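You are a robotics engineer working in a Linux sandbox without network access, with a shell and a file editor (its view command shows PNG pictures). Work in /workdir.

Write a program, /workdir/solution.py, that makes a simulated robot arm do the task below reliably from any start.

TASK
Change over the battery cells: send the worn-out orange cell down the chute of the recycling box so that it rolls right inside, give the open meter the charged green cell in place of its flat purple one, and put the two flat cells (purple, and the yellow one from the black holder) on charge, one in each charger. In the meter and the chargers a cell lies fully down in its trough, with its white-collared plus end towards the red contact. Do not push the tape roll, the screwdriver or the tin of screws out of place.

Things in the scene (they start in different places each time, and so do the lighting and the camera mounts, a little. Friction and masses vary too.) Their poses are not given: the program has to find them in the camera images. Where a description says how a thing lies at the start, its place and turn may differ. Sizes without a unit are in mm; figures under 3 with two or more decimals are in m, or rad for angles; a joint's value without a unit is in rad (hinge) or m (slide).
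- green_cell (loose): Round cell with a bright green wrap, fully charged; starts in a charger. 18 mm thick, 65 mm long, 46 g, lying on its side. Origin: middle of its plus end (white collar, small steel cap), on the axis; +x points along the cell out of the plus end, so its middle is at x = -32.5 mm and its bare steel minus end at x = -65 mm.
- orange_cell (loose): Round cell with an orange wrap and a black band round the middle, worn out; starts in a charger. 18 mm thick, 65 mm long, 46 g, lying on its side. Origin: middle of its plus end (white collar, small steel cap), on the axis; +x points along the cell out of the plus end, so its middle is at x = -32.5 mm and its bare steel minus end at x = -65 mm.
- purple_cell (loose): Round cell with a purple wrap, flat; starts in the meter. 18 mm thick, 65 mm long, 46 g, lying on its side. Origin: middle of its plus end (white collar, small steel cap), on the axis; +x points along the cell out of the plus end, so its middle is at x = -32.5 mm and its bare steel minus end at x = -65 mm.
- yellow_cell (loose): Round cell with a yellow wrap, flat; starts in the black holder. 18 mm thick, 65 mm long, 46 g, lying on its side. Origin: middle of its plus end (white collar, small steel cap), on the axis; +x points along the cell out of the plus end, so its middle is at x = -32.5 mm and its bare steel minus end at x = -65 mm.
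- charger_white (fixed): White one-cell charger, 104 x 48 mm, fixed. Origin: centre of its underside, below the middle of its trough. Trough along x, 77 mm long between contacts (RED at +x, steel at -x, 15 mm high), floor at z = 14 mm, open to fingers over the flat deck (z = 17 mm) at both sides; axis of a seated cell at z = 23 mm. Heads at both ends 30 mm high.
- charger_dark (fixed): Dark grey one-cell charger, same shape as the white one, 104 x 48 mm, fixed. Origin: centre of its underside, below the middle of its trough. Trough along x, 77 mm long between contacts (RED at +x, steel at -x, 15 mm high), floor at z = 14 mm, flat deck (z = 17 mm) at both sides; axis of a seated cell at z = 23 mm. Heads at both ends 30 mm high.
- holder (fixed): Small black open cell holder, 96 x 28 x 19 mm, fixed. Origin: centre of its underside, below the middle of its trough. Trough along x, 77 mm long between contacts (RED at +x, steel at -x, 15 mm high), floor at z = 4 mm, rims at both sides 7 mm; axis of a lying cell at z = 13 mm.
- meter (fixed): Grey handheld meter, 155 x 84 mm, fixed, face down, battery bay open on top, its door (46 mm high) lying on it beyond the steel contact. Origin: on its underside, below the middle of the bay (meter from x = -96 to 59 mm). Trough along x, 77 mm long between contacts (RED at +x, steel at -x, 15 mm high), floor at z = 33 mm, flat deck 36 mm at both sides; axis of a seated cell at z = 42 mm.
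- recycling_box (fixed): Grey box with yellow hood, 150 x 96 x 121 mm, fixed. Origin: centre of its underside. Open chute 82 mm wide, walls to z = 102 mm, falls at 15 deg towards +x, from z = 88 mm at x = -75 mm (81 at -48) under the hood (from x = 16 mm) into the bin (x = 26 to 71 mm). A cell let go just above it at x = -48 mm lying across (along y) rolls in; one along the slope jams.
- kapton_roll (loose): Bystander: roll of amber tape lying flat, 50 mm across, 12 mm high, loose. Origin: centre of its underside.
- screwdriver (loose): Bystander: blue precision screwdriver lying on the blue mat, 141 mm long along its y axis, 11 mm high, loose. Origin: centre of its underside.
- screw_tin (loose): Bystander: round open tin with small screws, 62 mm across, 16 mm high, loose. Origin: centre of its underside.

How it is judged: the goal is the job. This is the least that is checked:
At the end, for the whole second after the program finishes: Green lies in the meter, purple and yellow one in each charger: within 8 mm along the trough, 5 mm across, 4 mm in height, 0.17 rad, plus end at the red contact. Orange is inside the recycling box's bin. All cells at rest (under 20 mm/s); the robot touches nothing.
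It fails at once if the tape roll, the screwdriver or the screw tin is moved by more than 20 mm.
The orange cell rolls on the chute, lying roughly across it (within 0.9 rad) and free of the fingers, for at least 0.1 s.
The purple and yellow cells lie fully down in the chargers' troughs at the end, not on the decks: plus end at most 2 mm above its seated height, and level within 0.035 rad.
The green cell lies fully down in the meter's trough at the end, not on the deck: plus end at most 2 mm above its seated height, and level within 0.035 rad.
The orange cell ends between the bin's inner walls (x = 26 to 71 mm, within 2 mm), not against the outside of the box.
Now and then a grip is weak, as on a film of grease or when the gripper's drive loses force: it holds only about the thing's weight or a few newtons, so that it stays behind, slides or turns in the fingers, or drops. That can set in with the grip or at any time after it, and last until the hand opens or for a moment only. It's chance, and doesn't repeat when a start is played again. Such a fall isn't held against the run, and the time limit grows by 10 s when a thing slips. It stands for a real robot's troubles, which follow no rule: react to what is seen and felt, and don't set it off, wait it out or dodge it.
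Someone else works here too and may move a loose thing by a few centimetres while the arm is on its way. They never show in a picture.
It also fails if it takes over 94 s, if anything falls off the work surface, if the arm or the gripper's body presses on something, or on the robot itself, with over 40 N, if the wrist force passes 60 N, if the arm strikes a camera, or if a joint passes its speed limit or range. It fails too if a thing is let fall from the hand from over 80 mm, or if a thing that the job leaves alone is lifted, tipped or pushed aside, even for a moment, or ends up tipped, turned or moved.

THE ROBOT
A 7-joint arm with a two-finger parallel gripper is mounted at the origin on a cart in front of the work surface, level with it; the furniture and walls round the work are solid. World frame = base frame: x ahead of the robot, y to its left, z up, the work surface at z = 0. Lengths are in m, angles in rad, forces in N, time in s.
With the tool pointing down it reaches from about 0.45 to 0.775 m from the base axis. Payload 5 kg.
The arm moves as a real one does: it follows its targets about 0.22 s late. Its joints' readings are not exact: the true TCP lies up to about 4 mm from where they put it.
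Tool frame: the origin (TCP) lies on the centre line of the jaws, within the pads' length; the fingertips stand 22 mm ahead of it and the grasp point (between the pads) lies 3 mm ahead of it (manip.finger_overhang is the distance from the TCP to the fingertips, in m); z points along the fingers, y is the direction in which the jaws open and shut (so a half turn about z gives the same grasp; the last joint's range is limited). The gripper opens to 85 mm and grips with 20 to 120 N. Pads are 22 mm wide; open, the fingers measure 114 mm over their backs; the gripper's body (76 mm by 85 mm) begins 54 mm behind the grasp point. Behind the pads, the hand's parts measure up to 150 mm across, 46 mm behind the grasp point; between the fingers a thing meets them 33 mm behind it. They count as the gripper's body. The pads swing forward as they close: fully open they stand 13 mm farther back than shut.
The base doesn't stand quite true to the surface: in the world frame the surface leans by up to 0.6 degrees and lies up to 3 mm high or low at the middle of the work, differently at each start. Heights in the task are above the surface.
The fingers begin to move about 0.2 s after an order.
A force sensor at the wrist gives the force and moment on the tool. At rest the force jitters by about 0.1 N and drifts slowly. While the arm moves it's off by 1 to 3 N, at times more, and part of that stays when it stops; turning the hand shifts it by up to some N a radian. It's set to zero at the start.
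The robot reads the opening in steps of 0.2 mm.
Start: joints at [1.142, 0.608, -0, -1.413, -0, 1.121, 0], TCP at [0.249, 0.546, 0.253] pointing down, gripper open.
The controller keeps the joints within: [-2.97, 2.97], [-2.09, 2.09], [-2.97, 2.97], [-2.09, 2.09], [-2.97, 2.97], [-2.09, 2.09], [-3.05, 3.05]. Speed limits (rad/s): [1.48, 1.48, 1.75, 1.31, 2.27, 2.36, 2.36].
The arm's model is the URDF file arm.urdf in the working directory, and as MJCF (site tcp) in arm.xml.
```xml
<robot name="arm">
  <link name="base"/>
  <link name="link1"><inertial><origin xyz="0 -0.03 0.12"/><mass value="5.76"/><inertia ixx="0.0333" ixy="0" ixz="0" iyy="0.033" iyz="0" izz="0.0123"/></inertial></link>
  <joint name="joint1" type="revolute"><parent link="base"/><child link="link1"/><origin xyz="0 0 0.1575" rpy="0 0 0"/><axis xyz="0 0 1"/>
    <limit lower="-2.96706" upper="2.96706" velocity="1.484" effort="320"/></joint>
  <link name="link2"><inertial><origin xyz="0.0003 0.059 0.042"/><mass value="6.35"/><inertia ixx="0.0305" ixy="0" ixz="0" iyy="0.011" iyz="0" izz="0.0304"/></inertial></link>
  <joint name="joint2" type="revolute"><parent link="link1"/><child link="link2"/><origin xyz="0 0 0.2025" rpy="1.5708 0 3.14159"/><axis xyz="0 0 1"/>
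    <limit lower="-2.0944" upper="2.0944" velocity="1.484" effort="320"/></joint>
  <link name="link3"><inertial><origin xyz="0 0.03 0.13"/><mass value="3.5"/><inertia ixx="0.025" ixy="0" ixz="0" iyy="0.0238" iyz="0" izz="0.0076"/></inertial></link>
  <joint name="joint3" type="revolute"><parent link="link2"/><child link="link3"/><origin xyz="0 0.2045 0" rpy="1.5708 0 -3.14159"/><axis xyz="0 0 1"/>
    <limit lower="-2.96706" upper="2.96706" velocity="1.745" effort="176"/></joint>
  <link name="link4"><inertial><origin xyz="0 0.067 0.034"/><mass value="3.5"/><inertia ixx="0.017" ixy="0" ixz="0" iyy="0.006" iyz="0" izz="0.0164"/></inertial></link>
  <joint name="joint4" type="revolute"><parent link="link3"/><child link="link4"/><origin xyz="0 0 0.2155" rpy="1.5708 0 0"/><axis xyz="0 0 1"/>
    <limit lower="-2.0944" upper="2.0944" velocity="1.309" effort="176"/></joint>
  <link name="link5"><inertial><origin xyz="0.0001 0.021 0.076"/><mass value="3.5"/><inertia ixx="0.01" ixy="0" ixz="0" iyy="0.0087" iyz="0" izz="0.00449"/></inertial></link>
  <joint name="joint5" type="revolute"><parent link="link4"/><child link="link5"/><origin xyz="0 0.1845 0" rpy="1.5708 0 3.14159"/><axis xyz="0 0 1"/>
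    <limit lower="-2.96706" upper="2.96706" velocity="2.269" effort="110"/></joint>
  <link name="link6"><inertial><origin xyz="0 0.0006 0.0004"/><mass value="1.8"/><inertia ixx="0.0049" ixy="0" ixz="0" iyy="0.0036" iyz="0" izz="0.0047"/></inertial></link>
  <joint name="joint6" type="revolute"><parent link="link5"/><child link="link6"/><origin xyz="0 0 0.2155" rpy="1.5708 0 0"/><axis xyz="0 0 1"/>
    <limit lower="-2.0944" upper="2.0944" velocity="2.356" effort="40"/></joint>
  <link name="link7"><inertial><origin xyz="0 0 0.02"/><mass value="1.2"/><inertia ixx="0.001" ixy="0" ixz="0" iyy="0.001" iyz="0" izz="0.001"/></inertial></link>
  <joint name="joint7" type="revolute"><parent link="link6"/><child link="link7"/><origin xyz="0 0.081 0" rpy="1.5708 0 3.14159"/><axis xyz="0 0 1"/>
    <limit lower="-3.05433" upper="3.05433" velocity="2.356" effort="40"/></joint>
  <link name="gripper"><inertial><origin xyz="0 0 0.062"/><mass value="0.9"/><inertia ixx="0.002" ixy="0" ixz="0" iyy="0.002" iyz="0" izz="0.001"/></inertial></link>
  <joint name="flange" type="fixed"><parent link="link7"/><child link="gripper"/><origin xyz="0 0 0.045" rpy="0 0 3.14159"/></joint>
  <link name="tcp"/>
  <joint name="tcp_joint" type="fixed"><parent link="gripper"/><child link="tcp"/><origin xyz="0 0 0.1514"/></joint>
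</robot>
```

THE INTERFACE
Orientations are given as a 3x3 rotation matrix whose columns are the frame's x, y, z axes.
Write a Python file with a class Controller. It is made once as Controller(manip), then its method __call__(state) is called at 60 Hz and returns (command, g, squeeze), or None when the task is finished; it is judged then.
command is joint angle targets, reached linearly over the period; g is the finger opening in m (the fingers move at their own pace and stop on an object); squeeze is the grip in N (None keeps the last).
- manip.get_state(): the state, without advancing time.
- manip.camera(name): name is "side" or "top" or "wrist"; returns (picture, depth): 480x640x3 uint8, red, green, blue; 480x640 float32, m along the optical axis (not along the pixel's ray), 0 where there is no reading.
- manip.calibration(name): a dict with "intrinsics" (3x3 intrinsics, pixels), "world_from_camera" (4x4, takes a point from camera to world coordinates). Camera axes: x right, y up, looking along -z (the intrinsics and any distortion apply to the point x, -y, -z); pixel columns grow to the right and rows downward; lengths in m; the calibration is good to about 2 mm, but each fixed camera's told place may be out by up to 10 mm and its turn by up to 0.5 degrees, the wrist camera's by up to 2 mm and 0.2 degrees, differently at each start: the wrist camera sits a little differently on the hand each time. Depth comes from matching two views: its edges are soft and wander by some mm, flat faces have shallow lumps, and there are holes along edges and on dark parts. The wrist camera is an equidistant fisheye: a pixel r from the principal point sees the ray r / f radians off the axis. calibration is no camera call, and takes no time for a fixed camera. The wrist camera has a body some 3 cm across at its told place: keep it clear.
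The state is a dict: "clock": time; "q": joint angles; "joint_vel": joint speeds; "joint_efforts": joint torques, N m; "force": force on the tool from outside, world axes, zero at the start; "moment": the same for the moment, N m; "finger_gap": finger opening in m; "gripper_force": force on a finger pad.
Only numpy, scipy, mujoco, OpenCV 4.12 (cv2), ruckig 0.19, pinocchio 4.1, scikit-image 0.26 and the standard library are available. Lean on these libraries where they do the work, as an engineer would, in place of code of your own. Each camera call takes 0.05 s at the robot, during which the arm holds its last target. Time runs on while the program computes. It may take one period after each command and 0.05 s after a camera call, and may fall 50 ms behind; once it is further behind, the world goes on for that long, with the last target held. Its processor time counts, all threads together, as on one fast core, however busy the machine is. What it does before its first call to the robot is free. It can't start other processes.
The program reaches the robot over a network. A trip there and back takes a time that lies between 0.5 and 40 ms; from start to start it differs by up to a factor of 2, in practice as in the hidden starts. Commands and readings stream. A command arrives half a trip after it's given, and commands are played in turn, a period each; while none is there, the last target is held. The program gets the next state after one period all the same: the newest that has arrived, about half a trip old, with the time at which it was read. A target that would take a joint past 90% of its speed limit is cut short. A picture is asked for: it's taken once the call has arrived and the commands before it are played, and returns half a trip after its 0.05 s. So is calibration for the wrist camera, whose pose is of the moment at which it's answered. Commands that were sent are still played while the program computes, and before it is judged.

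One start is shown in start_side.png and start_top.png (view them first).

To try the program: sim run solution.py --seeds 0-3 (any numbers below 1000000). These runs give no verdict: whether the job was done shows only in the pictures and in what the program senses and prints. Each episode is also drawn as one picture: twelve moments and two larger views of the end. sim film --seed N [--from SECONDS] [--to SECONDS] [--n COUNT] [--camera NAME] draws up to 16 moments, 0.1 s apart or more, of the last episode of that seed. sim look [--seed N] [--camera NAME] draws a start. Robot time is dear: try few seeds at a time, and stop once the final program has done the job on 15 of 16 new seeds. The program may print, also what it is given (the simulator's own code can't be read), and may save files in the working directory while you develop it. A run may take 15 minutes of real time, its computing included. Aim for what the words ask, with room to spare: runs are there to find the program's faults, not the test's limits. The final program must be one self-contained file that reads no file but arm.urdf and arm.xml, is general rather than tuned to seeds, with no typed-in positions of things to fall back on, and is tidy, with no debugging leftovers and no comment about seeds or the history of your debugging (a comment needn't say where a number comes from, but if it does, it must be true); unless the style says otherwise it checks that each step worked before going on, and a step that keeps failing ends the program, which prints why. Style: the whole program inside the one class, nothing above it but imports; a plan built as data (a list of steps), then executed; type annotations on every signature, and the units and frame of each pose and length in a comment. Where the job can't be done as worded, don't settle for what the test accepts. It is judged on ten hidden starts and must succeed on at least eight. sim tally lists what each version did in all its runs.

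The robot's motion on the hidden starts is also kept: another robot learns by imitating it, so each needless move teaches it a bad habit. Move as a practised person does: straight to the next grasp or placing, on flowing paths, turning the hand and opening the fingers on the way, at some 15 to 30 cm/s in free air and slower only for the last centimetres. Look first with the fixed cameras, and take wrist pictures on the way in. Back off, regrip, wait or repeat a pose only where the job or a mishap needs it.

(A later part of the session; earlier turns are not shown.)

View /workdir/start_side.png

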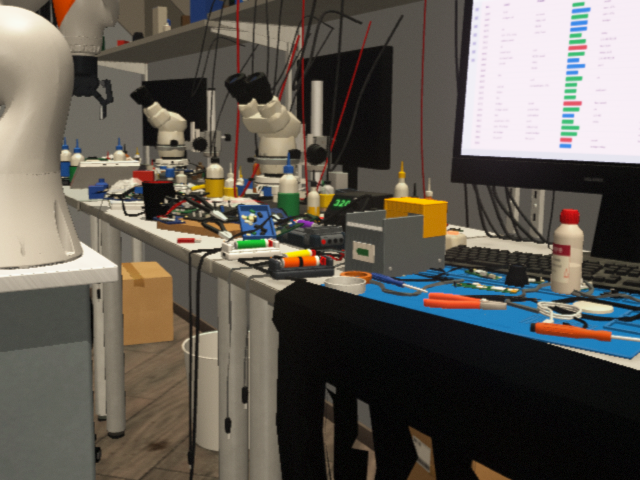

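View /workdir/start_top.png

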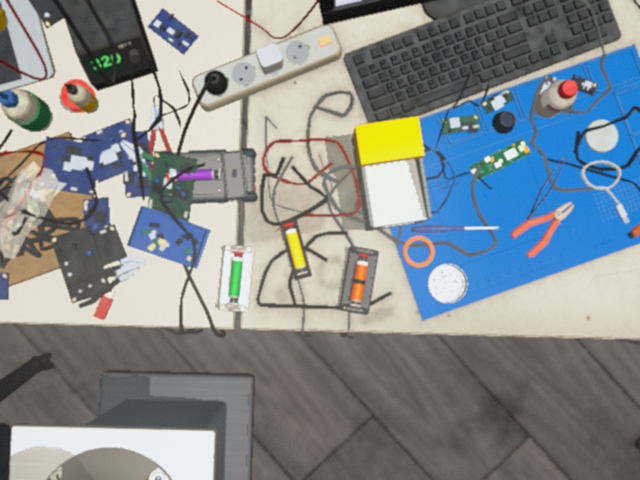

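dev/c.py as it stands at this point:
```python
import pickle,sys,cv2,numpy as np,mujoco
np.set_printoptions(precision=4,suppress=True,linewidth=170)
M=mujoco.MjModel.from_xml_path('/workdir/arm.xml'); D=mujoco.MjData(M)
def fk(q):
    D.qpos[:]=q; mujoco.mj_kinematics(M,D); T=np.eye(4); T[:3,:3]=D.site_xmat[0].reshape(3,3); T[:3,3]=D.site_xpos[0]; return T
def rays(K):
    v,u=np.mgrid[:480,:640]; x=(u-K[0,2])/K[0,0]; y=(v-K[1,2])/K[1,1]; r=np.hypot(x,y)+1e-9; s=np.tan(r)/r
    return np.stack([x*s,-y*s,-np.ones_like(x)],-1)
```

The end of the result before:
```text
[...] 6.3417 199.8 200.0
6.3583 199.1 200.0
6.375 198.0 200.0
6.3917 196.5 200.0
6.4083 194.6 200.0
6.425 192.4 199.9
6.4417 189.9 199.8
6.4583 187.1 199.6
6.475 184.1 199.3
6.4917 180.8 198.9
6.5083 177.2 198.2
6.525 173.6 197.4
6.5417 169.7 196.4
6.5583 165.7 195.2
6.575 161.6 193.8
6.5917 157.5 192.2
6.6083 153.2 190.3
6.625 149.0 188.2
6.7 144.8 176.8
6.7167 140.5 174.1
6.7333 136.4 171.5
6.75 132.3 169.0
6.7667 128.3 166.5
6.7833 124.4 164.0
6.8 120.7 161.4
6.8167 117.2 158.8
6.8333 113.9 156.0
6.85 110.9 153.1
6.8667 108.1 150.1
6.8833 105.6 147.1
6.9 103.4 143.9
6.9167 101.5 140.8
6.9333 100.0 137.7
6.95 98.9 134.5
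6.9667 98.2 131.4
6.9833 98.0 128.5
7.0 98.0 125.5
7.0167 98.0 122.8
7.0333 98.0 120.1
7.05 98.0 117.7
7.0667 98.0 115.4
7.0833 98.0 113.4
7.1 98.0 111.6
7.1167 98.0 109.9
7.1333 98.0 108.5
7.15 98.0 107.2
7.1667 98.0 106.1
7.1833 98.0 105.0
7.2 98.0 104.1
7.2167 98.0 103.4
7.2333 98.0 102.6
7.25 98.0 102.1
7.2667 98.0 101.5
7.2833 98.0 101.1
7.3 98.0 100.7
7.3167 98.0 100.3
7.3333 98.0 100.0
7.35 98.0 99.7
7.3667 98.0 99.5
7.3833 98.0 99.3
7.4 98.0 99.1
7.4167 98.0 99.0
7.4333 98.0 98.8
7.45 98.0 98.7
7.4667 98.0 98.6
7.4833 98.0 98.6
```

```bash
cd /workdir; cat > dev/v4.py <<'E'
from c import *
rows=[]
for s in range(32):
    d=pickle.load(open(f'data/start{s}.pkl','rb'))
    (im,dep),cal=d['wrist']; H=np.linalg.inv(fk(d['state']['q']))@cal['world_from_camera']
    R=rays(cal['intrinsics']); W=((R*dep[...,None])@H[:3,:3].T+H[:3,3])*1000
    ok=(dep>0.02)&(dep<.2); P=W[ok]
    # palm / pad faces
    r=[s,*(H[:3,3]*1000)]
    for sg in(-1,1):
        side=P[(sg*P[:,1]>44.5)&(sg*P[:,1]<48)&(P[:,2]>-18)&(P[:,2]<2)&(P[:,0]>5)]
        inner=P[(sg*P[:,1]>38)&(sg*P[:,1]<46)&(P[:,2]>-18)&(P[:,2]<0)&(abs(P[:,0])<6)]
        x0=np.median(side[:,0])
        # silhouette rays hitting plane x=x0
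        dirs=R[ok]@H[:3,:3].T; t=(x0-H[0,3]*1000)/dirs[:,0]; Q=H[:3,3]*1000+dirs*t[:,None]
        k=(sg*Q[:,1]>44)&(sg*Q[:,1]<48)&(abs(Q[:,2])<25)
        r+=[x0,sg*np.median(inner[:,1]) if len(inner) else 0,np.percentile(Q[k,2],99)]
    rows.append(r)
    if s==0:
        cv2.imwrite('pics/a.png',np.hstack([cv2.resize(im[280:440,100:260,::-1],None,fx=5,fy=5),cv2.resize(cv2.applyColorMap(np.clip((W[280:440,100:260,2]+30)/45*255,0,255).astype('u1'),cv2.COLORMAP_TURBO),None,fx=5,fy=5,interpolation=0)]))
np.set_printoptions(precision=1); rows=np.array(rows); print(rows); np.set_printoptions(precision=2);print(rows.mean(0),rows.std(0))
E
python dev/v4.py
```

View /workdir/pics/a.png

```text
[[   0.    71.6    7.  -120.5    9.9   41.3    2.6   10.1   43.4    3.2]
 [   1.    71.6    7.  -120.5    9.9   43.6    3.5   10.    41.6    4. ]
 [   2.    71.6    7.  -120.5    9.    42.     5.1    8.9   43.4    4.9]
 [   3.    71.6    7.  -120.5   10.5   42.2    3.9   10.9   43.2    2.6]
 [   4.    71.6    7.  -120.5   10.9   42.2    4.8   11.3   43.1    5.4]
 [   5.    71.6    7.  -120.5   11.8   41.8    5.8   11.7   44.     5.3]
 [   6.    71.6    7.  -120.5   10.2   41.8    3.7   10.4   43.9    3.4]
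 [   7.    71.6    7.  -120.5   10.2   43.2    4.4   10.5   42.9    3.9]
 [   8.    71.6    7.  -120.5   10.1   43.     3.8   10.    42.3    4.2]
 [   9.    71.6    7.  -120.5   10.5   41.3    3.2   11.    43.9    3.2]
 [  10.    71.6    7.  -120.5    9.3   43.5    4.6    9.7   41.8    4.1]
 [  11.    71.6    7.  -120.5    9.    41.6    4.3    9.1   43.6    5.3]
 [  12.    71.6    7.  -120.5   11.4   42.     2.8   11.5   42.8    2.8]
 [  13.    71.6    7.  -120.5   10.5   41.2    3.    10.7   44.2    3. ]
 [  14.    71.6    7.  -120.5   10.    41.4    2.5   10.2   43.4    4. ]
 [  15.    71.6    7.  -120.5   11.    44.     1.9   10.8   41.3    3.3]
 [  16.    71.6    7.  -120.5    9.5   42.7    3.5    9.7   42.8    2.5]
 [  17.    71.6    7.  -120.5   12.1   42.4    2.4   11.8   42.5    2.6]
 [  18.    71.6    7.  -120.5    9.7   41.5    2.1    9.7   43.2    1.7]
 [  19.    71.6    7.  -120.5   10.5   43.3    3.1   10.1   42.1    4.1]
 [  20.    71.6    7.  -120.5   10.7   42.4    3.4   10.6   43.3    3. ]
 [  21.    71.6    7.  -120.5   11.1   42.5    3.6   11.2   43.2    3.6]
 [  22.    71.6    7.  -120.5    9.6   42.1    4.8   10.1   43.3    4.5]
 [  23.    71.6    7.  -120.5   10.3   42.1    2.5   10.2   43.4    2.3]
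 [  24.    71.6    7.  -120.5   12.    43.9    5.3   12.2   41.6    5.1]
 [  25.    71.6    7.  -120.5    9.8   43.4    3.6    9.9   41.9    4.6]
 [  26.    71.6    7.  -120.5    9.    42.6    4.4    8.9   42.8    4.2]
 [  27.    71.6    7.  -120.5   10.4   41.2    4.3   10.6   44.3    5. ]
 [  28.    71.6    7.  -120.5   11.    43.5    5.6   11.    42.4    4.9]
 [  29.    71.6    7.  -120.5    9.7   42.     2.9    9.7   43.3    4.1]
 [  30.    71.6    7.  -120.5    9.4   42.1    4.5    9.7   43.2    5.1]
 [  31.    71.6    7.  -120.5   11.4   41.     2.4   11.4   44.4    4.7]]
[  15.5    71.57    7.03 -120.49   10.34   42.34    3.7    10.42   43.02    3.9 ] [9.23 0.   0.01 0.01 0.84 0.84 1.03 0.82 0.8  0.98]
```

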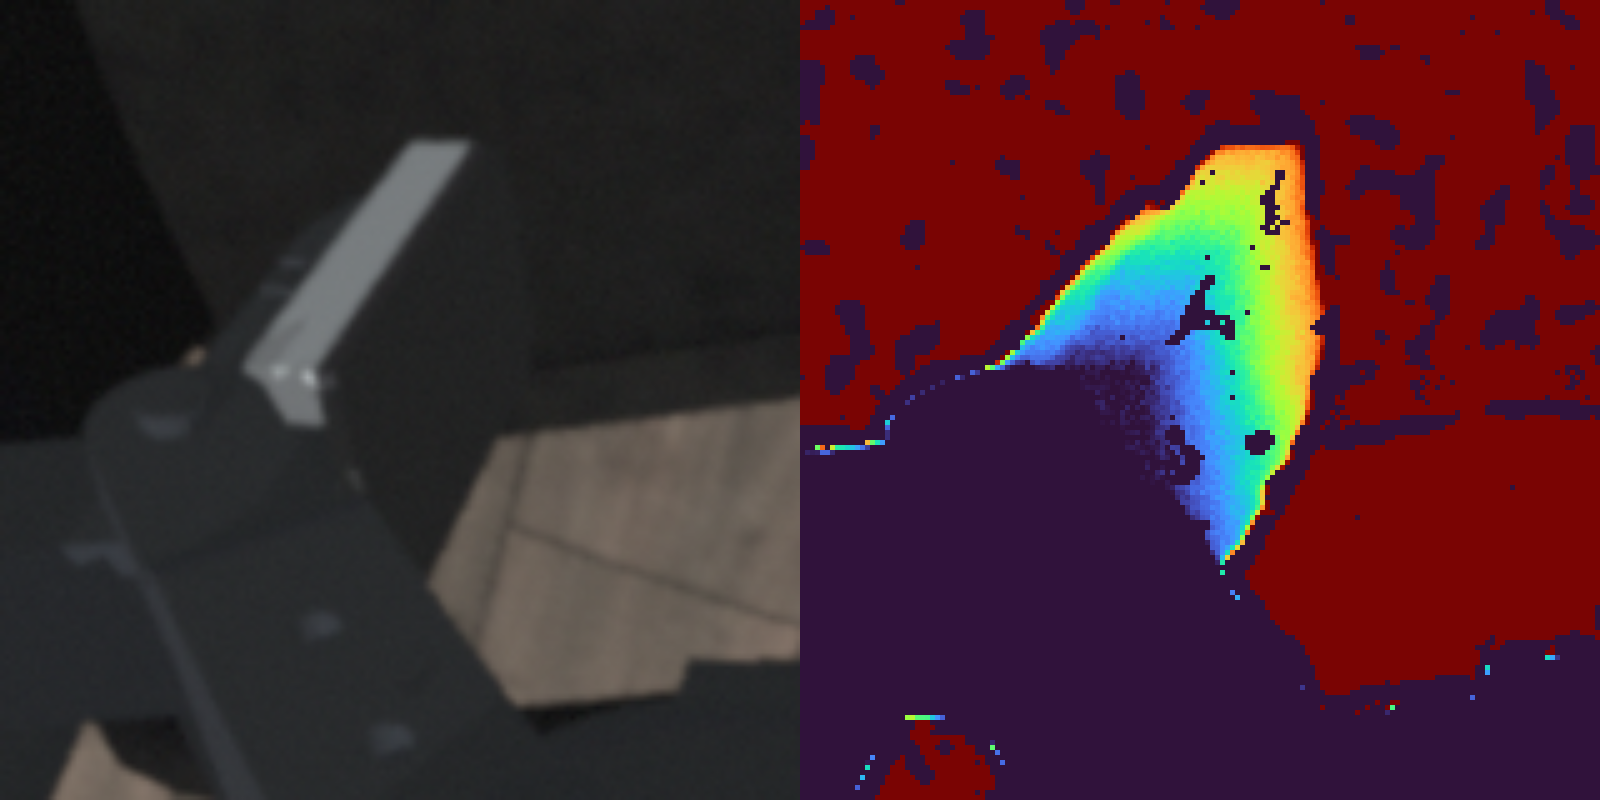

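```bash
cd /workdir; cat > dev/v5.py <<'E'
from c import *
d=pickle.load(open('data/s1.pkl','rb'))
cal=d['wrist'][1]; H=np.linalg.inv(fk(d['q0']))@cal['world_from_camera']
R=rays(cal['intrinsics']); P={p['name']:p for p in d['pics']}
import itertools
out=[]
for n in ('orangeup50','orange45','purple45','green45','yellow45'):
    im,dep=P[n]['im']; W=((R*dep[...,None])@H[:3,:3].T+H[:3,3])*1000
    ok=(dep>.02)&(abs(W[...,0])<70)&(abs(W[...,1])<45)&(W[...,2]<90)&(W[...,2]>-30)
    Q=W[ok]; C=im[ok][:,::-1]; s=6
    a=np.zeros((90*s,140*s,3),'u1'); 
    for i in np.argsort(-Q[:,2]): cv2.circle(a,(int((Q[i,0]+70)*s),int((Q[i,1]+45)*s)),2,C[i].tolist(),-1)
    b=np.full((90*s,140*s,3),60,'u1'); y0=0 if n=='orangeup50' else 9.5; z0=20 if n=='orangeup50' else -15
    for i in np.nonzero(abs(Q[:,1]-y0)<(14 if n=='orangeup50' else 4))[0]: cv2.circle(b,(int((Q[i,0]+70)*s),int((Q[i,2]+z0)*s)),1,C[i].tolist(),-1)
    for x in range(0,141,10): a[:15,min(x*s,139*s)]=255; b[::6,min(x*s,139*s)]=255
    for z in range(0,90,10): b[z*s,::6]=255
    out.append(np.hstack([a[15*s:80*s],b[:65*s]]))
cv2.imwrite('pics/a.png',np.vstack(out))
E
python dev/v5.py
```

View /workdir/pics/a.png

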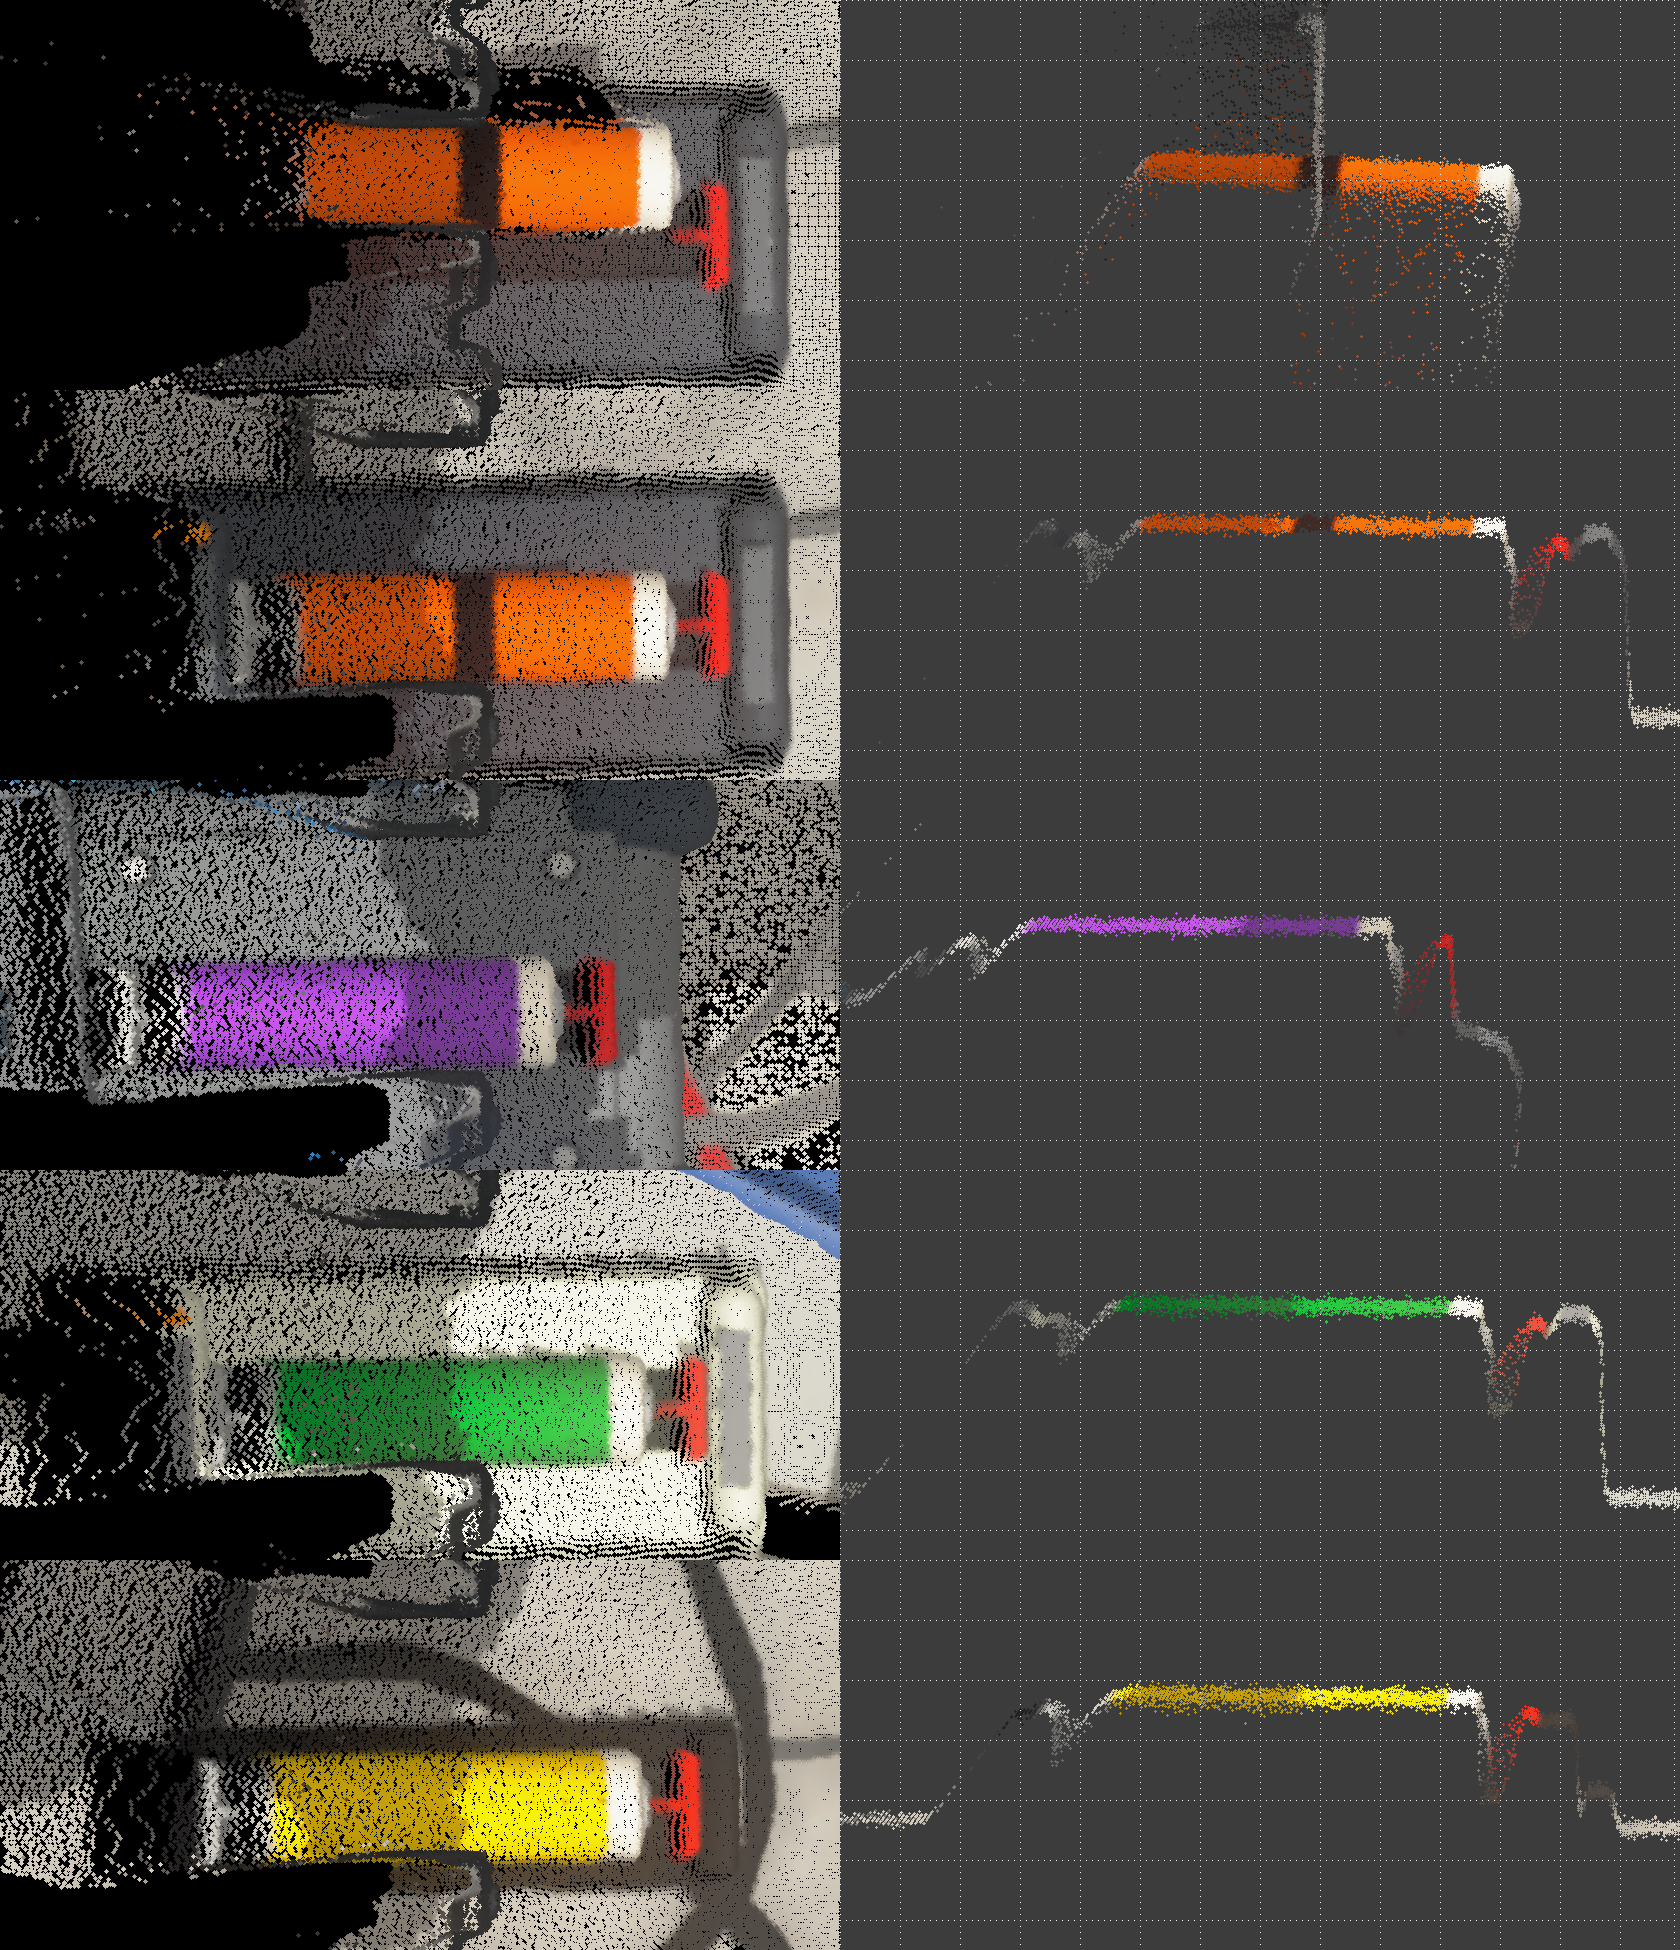

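```bash
cd /workdir; cat > dev/v6.py <<'E'
from c import *
HU={'orange':(5,18),'yellow':(21,35),'green':(55,78),'purple':(128,150)}
for s in range(32):
    d=pickle.load(open(f'data/start{s}.pkl','rb'))
    (im,dep),cal=d['top']; K,T=cal['intrinsics'],cal['world_from_camera']
    dep=np.where(dep>0,dep,cv2.medianBlur(dep,5))
    v,u=np.mgrid[:480,:640]
    P=np.stack([(u-K[0,2])/K[0,0]*dep,-(v-K[1,2])/K[1,1]*dep,-dep],-1)@T[:3,:3].T+T[:3,3]
    hsv=cv2.cvtColor(im,cv2.COLOR_RGB2HSV); r=np.hypot(P[...,0],P[...,1])
    k=(abs(P[...,2])<.02)&(r>.4)&(r<.8); z0=np.median(P[k,2])
    print('seed',s,'z0 %.1f'%(z0*1000))
    for n,(lo,hi) in HU.items():
        m=((hsv[...,0]>=lo)&(hsv[...,0]<=hi)&(hsv[...,1]>130)&(hsv[...,2]>110)&(r>.38)&(r<.8)&(P[...,2]<.075+z0)&(P[...,2]>z0-.01)).astype('u1')
        N,L=cv2.connectedComponents(cv2.dilate(m,np.ones((5,5))))
        o=[]
        for i in range(1,N):
            k=(L==i)&(m>0)
            if k.sum()<10: continue
            Q=P[k]; c=np.median(Q,0); e=np.sqrt(12*np.linalg.eigvalsh(np.cov(Q[:,:2].T)))*1000
            o.append('[%d (%.2f %.2f z%.0f) %.0fx%.0f %s]'%(k.sum(),c[0],c[1],(c[2]-z0)*1000,e[1],e[0],np.median(hsv[k],0).astype(int)))
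        if s in(0,1,2,6,7,8,11,19,23,25,28,29,30,31): print('  ',n,*o)
E
python dev/v6.py
```

```text
seed 0 z0 4.5
   orange [11 (0.66 0.07 z31) 5x2 [ 11 164 154]] [230 (0.59 0.14 z22) 61x17 [ 16 141 187]] [415 (0.51 0.07 z22) 47x44 [ 16 134 208]] [40 (0.48 -0.63 z9) 14x7 [  7 164 242]] [19 (0.46 0.13 z32) 21x4 [ 17 136 199]] [32 (0.46 0.09 z33) 19x7 [ 16 132 209]] [262 (0.44 -0.47 z7) 55x52 [ 14 170 227]] [34 (0.45 -0.66 z7) 12x7 [  7 164 242]] [33 (0.44 0.12 z28) 35x11 [ 17 134 201]] [359 (0.41 -0.38 z25) 56x18 [ 13 245 245]] [98 (0.39 0.16 z18) 35x9 [ 16 134 208]]
   yellow [116 (0.66 0.05 z33) 26x12 [ 23 221 134]] [24 (0.59 -0.16 z68) 55x3 [ 21 208 128]] [426 (0.39 -0.19 z18) 54x20 [ 28 245 246]]
   green [63 (0.73 0.02 z68) 16x11 [ 66 137 176]] [295 (0.45 -0.29 z28) 53x14 [ 69 221 198]]
   purple [327 (0.56 -0.44 z47) 53x15 [138 162 206]]
seed 1 z0 -0.8
   orange [11 (0.67 0.06 z24) 7x1 [ 10 176 184]] [13 (0.65 0.08 z25) 6x2 [  9 169 142]] [20 (0.60 0.10 z31) 12x7 [ 16 138 199]] [401 (0.57 0.16 z23) 64x26 [ 16 141 204]] [46 (0.54 0.19 z23) 29x11 [ 16 132 201]] [758 (0.49 0.09 z21) 52x43 [ 17 139 215]] [82 (0.47 -0.63 z7) 30x7 [  8 171 245]] [261 (0.43 -0.47 z7) 56x52 [ 14 175 234]] [81 (0.44 -0.65 z7) 27x8 [  8 174 245]] [645 (0.40 0.14 z21) 87x44 [ 16 134 209]] [69 (0.45 0.10 z37) 36x10 [ 16 138 204]] [363 (0.37 -0.38 z27) 56x18 [ 13 245 247]]
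   yellow [114 (0.65 0.06 z31) 25x12 [ 23 232 128]] [10 (0.58 -0.26 z70) 25x1 [ 24 249 247]] [434 (0.38 -0.28 z13) 55x20 [ 28 245 247]]
   green [59 (0.71 0.03 z64) 17x9 [ 65 137 176]] [10 (0.72 0.01 z69) 12x2 [ 64 133 200]] [10 (0.58 -0.55 z2) 10x3 [ 71 150 115]] [302 (0.39 -0.17 z29) 53x14 [ 69 243 199]]
   purple [310 (0.55 -0.41 z44) 53x15 [140 161 210]]
seed 2 z0 6.9
   orange [13 (0.68 0.04 z61) 6x2 [  9 168 138]] [13 (0.66 0.07 z30) 5x1 [  9 157 149]] [20 (0.62 0.09 z18) 12x8 [ 16 135 207]] [252 (0.59 0.15 z28) 61x20 [ 16 143 202]] [435 (0.51 0.08 z21) 50x46 [ 17 135 222]] [34 (0.48 -0.63 z3) 13x7 [  8 163 247]] [239 (0.45 -0.48 z7) 56x52 [ 14 172 234]] [29 (0.45 -0.65 z4) 11x7 [  8 165 246]] [96 (0.44 0.13 z32) 48x21 [ 17 136 211]] [54 (0.46 0.09 z41) 34x9 [ 16 134 220]] [343 (0.40 -0.37 z25) 57x19 [ 13 245 247]] [13 (0.43 0.21 z28) 13x5 [ 17 134 220]] [132 (0.39 0.16 z16) 45x10 [ 17 135 223]]
   yellow [27 (0.65 -0.39 z52) 51x7 [ 26 249 247]] [11 (0.65 -0.44 z72) 18x2 [ 25 252 251]] [20 (0.66 0.06 z50) 24x4 [ 22 195 113]] [397 (0.40 -0.19 z16) 54x19 [ 29 245 247]]
   green [37 (0.72 0.02 z72) 13x9 [ 66 137 167]] [289 (0.44 -0.28 z27) 53x14 [ 69 231 214]]
   purple [109 (0.57 -0.13 z48) 19x13 [139 161 215]]
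seed 3 z0 -2.4
seed 4 z0 -5.0
seed 5 z0 -1.6
seed 6 z0 8.1
   orange [10 (0.65 0.07 z9) 8x3 [  9 147 133]] [172 (0.58 0.14 z21) 59x18 [ 15 140 158]] [22 (0.51 0.09 z23) 11x6 [ 16 132 172]] [182 (0.50 0.06 z15) 45x32 [ 16 133 175]] [28 (0.48 -0.63 z12) 13x6 [  5 147 236]] [18 (0.45 0.13 z29) 21x7 [ 16 135 166]] [220 (0.44 -0.48 z9) 54x52 [ 13 151 232]] [18 (0.43 0.12 z29) 8x7 [ 16 134 162]] [17 (0.44 -0.66 z12) 10x5 [  6 145 236]] [309 (0.38 -0.38 z27) 57x17 [ 11 194 236]] [78 (0.38 0.15 z14) 37x9 [ 16 133 174]]
   yellow [64 (0.77 0.19 z66) 22x6 [ 24 238 161]] [30 (0.64 -0.41 z68) 38x10 [ 27 183 222]] [14 (0.59 -0.47 z72) 28x6 [ 29 185 236]] [375 (0.40 -0.20 z19) 53x19 [ 29 197 235]]
   green [57 (0.72 0.02 z63) 20x11 [ 67 141 163]] [10 (0.72 -0.00 z70) 13x4 [ 67 137 166]] [266 (0.40 -0.31 z30) 52x13 [ 66 172 200]]
   purple [159 (0.57 -0.14 z45) 28x15 [137 151 207]]
seed 7 z0 1.2
   orange [210 (0.58 0.14 z26) 53x21 [ 16 140 181]] [358 (0.50 0.07 z22) 50x45 [ 16 134 201]] [36 (0.48 -0.63 z5) 12x7 [  8 161 246]] [258 (0.45 -0.48 z7) 57x51 [ 15 170 241]] [26 (0.45 -0.66 z6) 9x7 [  8 163 246]] [22 (0.45 0.13 z34) 19x9 [ 16 135 192]] [26 (0.46 0.09 z29) 14x6 [ 16 132 204]] [26 (0.44 0.12 z29) 24x7 [ 16 133 194]] [302 (0.40 -0.39 z20) 57x17 [ 13 245 246]] [91 (0.38 0.16 z19) 38x9 [ 16 134 201]]
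   yellow [415 (0.40 -0.30 z14) 54x19 [ 29 245 246]]
   green [49 (0.72 0.02 z71) 18x9 [ 67 140 173]] [88 (0.50 -0.09 z33) 17x12 [ 68 204 204]]
   purple [320 (0.56 -0.43 z44) 52x16 [138 162 220]]
seed 8 z0 8.2
   orange [15 (0.67 0.04 z43) 11x2 [  8 170 154]] [13 (0.65 0.06 z22) 8x3 [ 11 162 151]] [96 (0.58 0.14 z20) 65x13 [ 11 145 149]] [38 (0.47 -0.64 z8) 14x7 [  9 163 245]] [259 (0.44 -0.48 z7) 56x52 [ 15 176 246]] [26 (0.44 -0.66 z7) 10x7 [  9 163 245]] [228 (0.40 -0.14 z28) 55x17 [ 13 246 244]]
   yellow [12 (0.61 -0.18 z71) 34x4 [ 29 247 243]] [11 (0.59 -0.28 z58) 15x1 [ 24 250 179]] [406 (0.38 -0.39 z18) 53x20 [ 29 246 244]]
   green [54 (0.72 0.01 z66) 18x8 [ 64 137 185]] [10 (0.58 -0.04 z29) 14x4 [ 72 135 142]] [298 (0.40 -0.32 z24) 52x14 [ 68 208 219]]
   purple [303 (0.55 -0.44 z45) 52x15 [141 160 217]]
seed 9 z0 2.9
seed 10 z0 1.6
seed 11 z0 1.7
   orange [11 (0.66 0.05 z38) 4x2 [  9 162 162]] [11 (0.64 0.07 z10) 8x2 [ 12 158 136]] [234 (0.57 0.14 z19) 58x19 [ 16 141 192]] [389 (0.48 0.07 z16) 48x45 [ 16 135 215]] [66 (0.47 -0.64 z9) 23x7 [  8 168 245]] [26 (0.44 0.13 z28) 19x8 [ 16 136 204]] [34 (0.44 0.09 z29) 18x9 [ 16 134 215]] [250 (0.43 -0.48 z9) 54x52 [ 13 172 228]] [54 (0.44 -0.66 z11) 20x7 [  8 169 245]] [44 (0.42 0.12 z23) 40x13 [ 16 133 202]] [372 (0.39 -0.20 z27) 57x18 [ 13 245 246]] [125 (0.37 0.15 z11) 42x10 [ 16 134 214]]
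   yellow [117 (0.76 0.19 z64) 33x11 [ 24 234 129]] [92 (0.64 0.05 z24) 23x9 [ 23 228 115]] [15 (0.58 -0.19 z67) 16x6 [ 24 252 246]] [422 (0.37 -0.28 z14) 54x20 [ 28 245 247]]
   green [40 (0.70 0.02 z68) 16x9 [ 66 135 148]] [309 (0.38 -0.38 z25) 53x15 [ 69 243 203]]
   purple [340 (0.54 -0.42 z43) 52x16 [138 166 210]]
seed 12 z0 0.5
seed 13 z0 11.6
seed 14 z0 4.9
seed 15 z0 2.0
seed 16 z0 7.1
seed 17 z0 3.9
seed 18 z0 -4.5
seed 19 z0 -5.0
   orange [63 (0.59 0.15 z28) 48x12 [ 11 134 163]] [30 (0.51 0.07 z19) 34x18 [ 16 131 204]] [46 (0.49 -0.62 z3) 18x7 [  8 168 244]] [247 (0.45 -0.47 z6) 55x52 [ 14 171 238]] [44 (0.45 -0.65 z6) 17x7 [  7 170 244]] [84 (0.43 -0.10 z30) 40x9 [ 11 183 247]] [23 (0.38 0.17 z14) 23x4 [ 17 132 200]]
   yellow [20 (0.77 0.21 z64) 12x3 [ 23 184 114]] [73 (0.66 0.06 z32) 23x10 [ 21 145 123]] [26 (0.65 -0.25 z63) 39x7 [ 24 183 245]] [365 (0.40 -0.25 z17) 54x18 [ 28 213 246]]
   green [13 (0.72 0.03 z67) 15x7 [ 66 131 203]] [275 (0.40 -0.35 z21) 53x13 [ 67 184 204]]
   purple [301 (0.56 -0.42 z43) 52x15 [138 161 214]]
seed 20 z0 7.1
seed 21 z0 12.5
seed 22 z0 5.6
seed 23 z0 7.9
   orange [11 (0.68 0.04 z26) 7x2 [ 10 158 148]] [13 (0.65 0.05 z41) 10x2 [ 12 160 173]] [20 (0.61 0.08 z12) 10x9 [ 16 137 193]] [348 (0.58 0.14 z21) 62x26 [ 16 141 201]] [21 (0.55 0.17 z18) 26x9 [ 16 132 198]] [668 (0.50 0.07 z18) 49x42 [ 16 138 213]] [60 (0.46 0.09 z32) 32x10 [ 16 137 203]] [30 (0.45 0.13 z27) 21x9 [ 16 140 195]] [40 (0.47 -0.64 z10) 14x7 [  8 168 246]] [233 (0.44 -0.48 z7) 55x52 [ 13 174 228]] [450 (0.40 0.12 z13) 87x34 [ 16 134 208]] [29 (0.44 -0.66 z11) 10x7 [  8 168 245]] [359 (0.41 -0.38 z26) 56x19 [ 13 245 247]]
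   yellow [52 (0.78 0.18 z46) 13x4 [ 24 234 123]] [112 (0.66 0.04 z41) 26x9 [ 23 223 130]] [409 (0.45 -0.30 z15) 54x20 [ 28 245 247]]
   green [58 (0.72 0.01 z66) 19x11 [ 65 134 155]] [296 (0.39 -0.19 z27) 53x14 [ 69 237 210]]
   purple [272 (0.59 -0.13 z47) 50x15 [140 161 206]]
seed 24 z0 -2.8
seed 25 z0 -5.6
   orange [11 (0.64 0.07 z7) 6x2 [  9 158 160]] [186 (0.57 0.14 z15) 62x16 [ 15 138 193]] [11 (0.51 0.09 z16) 12x6 [ 16 131 213]] [136 (0.49 0.06 z13) 33x22 [ 16 133 215]] [37 (0.47 -0.64 z11) 17x6 [  6 140 246]] [14 (0.44 0.13 z28) 16x6 [ 16 134 214]] [10 (0.45 0.09 z26) 9x6 [ 16 132 219]] [195 (0.43 -0.48 z7) 55x51 [ 13 149 231]] [12 (0.43 0.12 z19) 8x5 [ 16 133 212]] [30 (0.44 -0.66 z13) 14x6 [  6 139 246]] [342 (0.38 -0.36 z26) 57x18 [ 12 211 247]] [22 (0.37 0.15 z12) 24x7 [ 16 132 211]]
   yellow [130 (0.77 0.19 z39) 21x7 [ 24 233 118]] [107 (0.65 0.05 z17) 25x10 [ 22 185 125]] [408 (0.37 -0.27 z14) 54x20 [ 29 245 247]]
   green [43 (0.71 0.02 z63) 16x10 [ 66 133 156]] [138 (0.41 -0.11 z25) 42x12 [ 67 176 180]]
   purple [287 (0.55 -0.43 z45) 52x15 [138 147 219]]
seed 26 z0 -5.8
seed 27 z0 6.9
seed 28 z0 12.0
   orange [12 (0.67 0.06 z25) 7x1 [ 10 177 161]] [11 (0.65 0.08 z31) 7x2 [ 10 158 122]] [269 (0.57 0.15 z25) 57x22 [ 15 139 188]] [570 (0.49 0.09 z21) 50x42 [ 16 135 201]] [73 (0.48 -0.62 z10) 26x7 [  7 166 243]] [260 (0.44 -0.46 z7) 54x52 [ 14 169 234]] [57 (0.45 -0.65 z5) 22x7 [  7 170 244]] [12 (0.46 0.07 z42) 10x3 [ 16 138 157]] [26 (0.44 0.14 z34) 16x10 [ 16 139 188]] [38 (0.45 0.10 z34) 19x8 [ 16 134 197]] [51 (0.43 0.12 z25) 32x16 [ 16 134 191]] [331 (0.38 -0.27 z23) 56x17 [ 13 245 245]] [140 (0.38 0.16 z12) 43x9 [ 16 136 200]]
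   yellow [21 (0.66 0.06 z33) 30x4 [ 23 200 114]] [14 (0.61 -0.16 z72) 26x3 [ 28 255 246]] [415 (0.40 -0.35 z16) 54x20 [ 28 245 245]]
   green [24 (0.72 0.01 z68) 11x4 [ 68 139 174]] [27 (0.71 0.03 z70) 16x8 [ 68 143 155]] [290 (0.41 -0.17 z26) 52x14 [ 70 236 199]]
   purple [325 (0.55 -0.41 z46) 52x16 [137 162 217]]
seed 29 z0 -3.7
   orange [11 (0.67 0.06 z13) 9x2 [  9 169 157]] [11 (0.65 0.07 z6) 7x2 [ 13 160 159]] [19 (0.60 0.09 z21) 16x7 [ 16 135 188]] [326 (0.57 0.15 z12) 60x23 [ 16 142 201]] [18 (0.54 0.17 z20) 23x8 [ 16 132 201]] [662 (0.49 0.08 z12) 49x41 [ 16 136 214]] [46 (0.48 -0.63 z12) 18x7 [  8 169 244]] [62 (0.45 0.09 z27) 32x10 [ 16 137 207]] [29 (0.44 0.13 z25) 20x8 [ 16 139 197]] [250 (0.44 -0.47 z7) 55x52 [ 14 173 234]] [42 (0.44 -0.66 z10) 14x8 [  7 169 244]] [334 (0.38 0.13 z11) 95x30 [ 16 135 211]] [10 (0.41 0.21 z12) 11x7 [ 16 131 207]] [346 (0.39 -0.35 z24) 56x17 [ 13 245 247]]
   yellow [197 (0.77 0.20 z44) 29x9 [ 24 235 125]] [106 (0.65 0.05 z10) 25x12 [ 23 231 127]] [44 (0.63 -0.26 z63) 51x4 [ 24 218 246]] [402 (0.37 -0.28 z11) 54x19 [ 28 245 247]]
   green [71 (0.71 0.02 z60) 19x11 [ 66 138 177]] [16 (0.72 0.00 z62) 13x2 [ 65 136 202]] [283 (0.38 -0.19 z25) 53x14 [ 69 241 199]]
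   purple [312 (0.56 -0.42 z45) 52x14 [139 162 208]]
seed 30 z0 -5.4
   orange [142 (0.57 0.14 z19) 61x12 [ 15 135 179]] [40 (0.49 0.06 z15) 31x18 [ 16 131 203]] [37 (0.47 -0.64 z9) 16x6 [  7 163 243]] [11 (0.44 0.13 z26) 7x4 [ 16 134 194]] [231 (0.43 -0.48 z7) 55x52 [ 13 168 227]] [11 (0.42 0.12 z18) 9x4 [ 16 133 204]] [33 (0.44 -0.66 z9) 13x7 [  7 164 243]] [347 (0.39 -0.38 z26) 56x18 [ 13 245 245]] [46 (0.37 0.15 z6) 27x8 [ 16 132 205]]
   yellow [189 (0.77 0.19 z48) 36x14 [ 25 237 153]] [98 (0.64 0.04 z38) 24x11 [ 22 167 145]] [16 (0.60 -0.50 z71) 34x3 [ 24 241 249]] [398 (0.37 -0.30 z11) 54x20 [ 28 245 246]]
   green [21 (0.71 0.02 z66) 18x8 [ 67 133 198]] [130 (0.39 -0.10 z26) 30x14 [ 67 181 206]]
   purple [304 (0.51 -0.23 z43) 51x15 [137 156 208]]
seed 31 z0 11.9
   orange [12 (0.69 0.05 z18) 8x2 [ 10 171 171]] [126 (0.59 0.14 z30) 63x14 [ 14 137 157]] [71 (0.51 0.06 z25) 28x16 [ 17 133 195]] [33 (0.49 -0.63 z5) 13x7 [  8 166 246]] [252 (0.45 -0.47 z6) 56x51 [ 15 171 243]] [33 (0.45 -0.65 z6) 11x8 [  8 168 246]] [269 (0.42 -0.26 z21) 57x18 [ 13 246 245]] [12 (0.39 0.15 z15) 31x2 [ 17 133 171]]
   yellow [20 (0.63 -0.38 z69) 33x1 [ 23 228 192]] [31 (0.65 -0.44 z72) 37x13 [ 23 169 187]] [403 (0.41 -0.19 z14) 54x19 [ 29 245 245]]
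   green [28 (0.73 0.02 z71) 17x5 [ 66 140 163]] [13 (0.59 -0.04 z34) 12x5 [ 70 133 147]] [286 (0.52 -0.32 z25) 53x14 [ 68 205 211]]
   purple [294 (0.55 -0.12 z48) 53x14 [138 155 215]]
```

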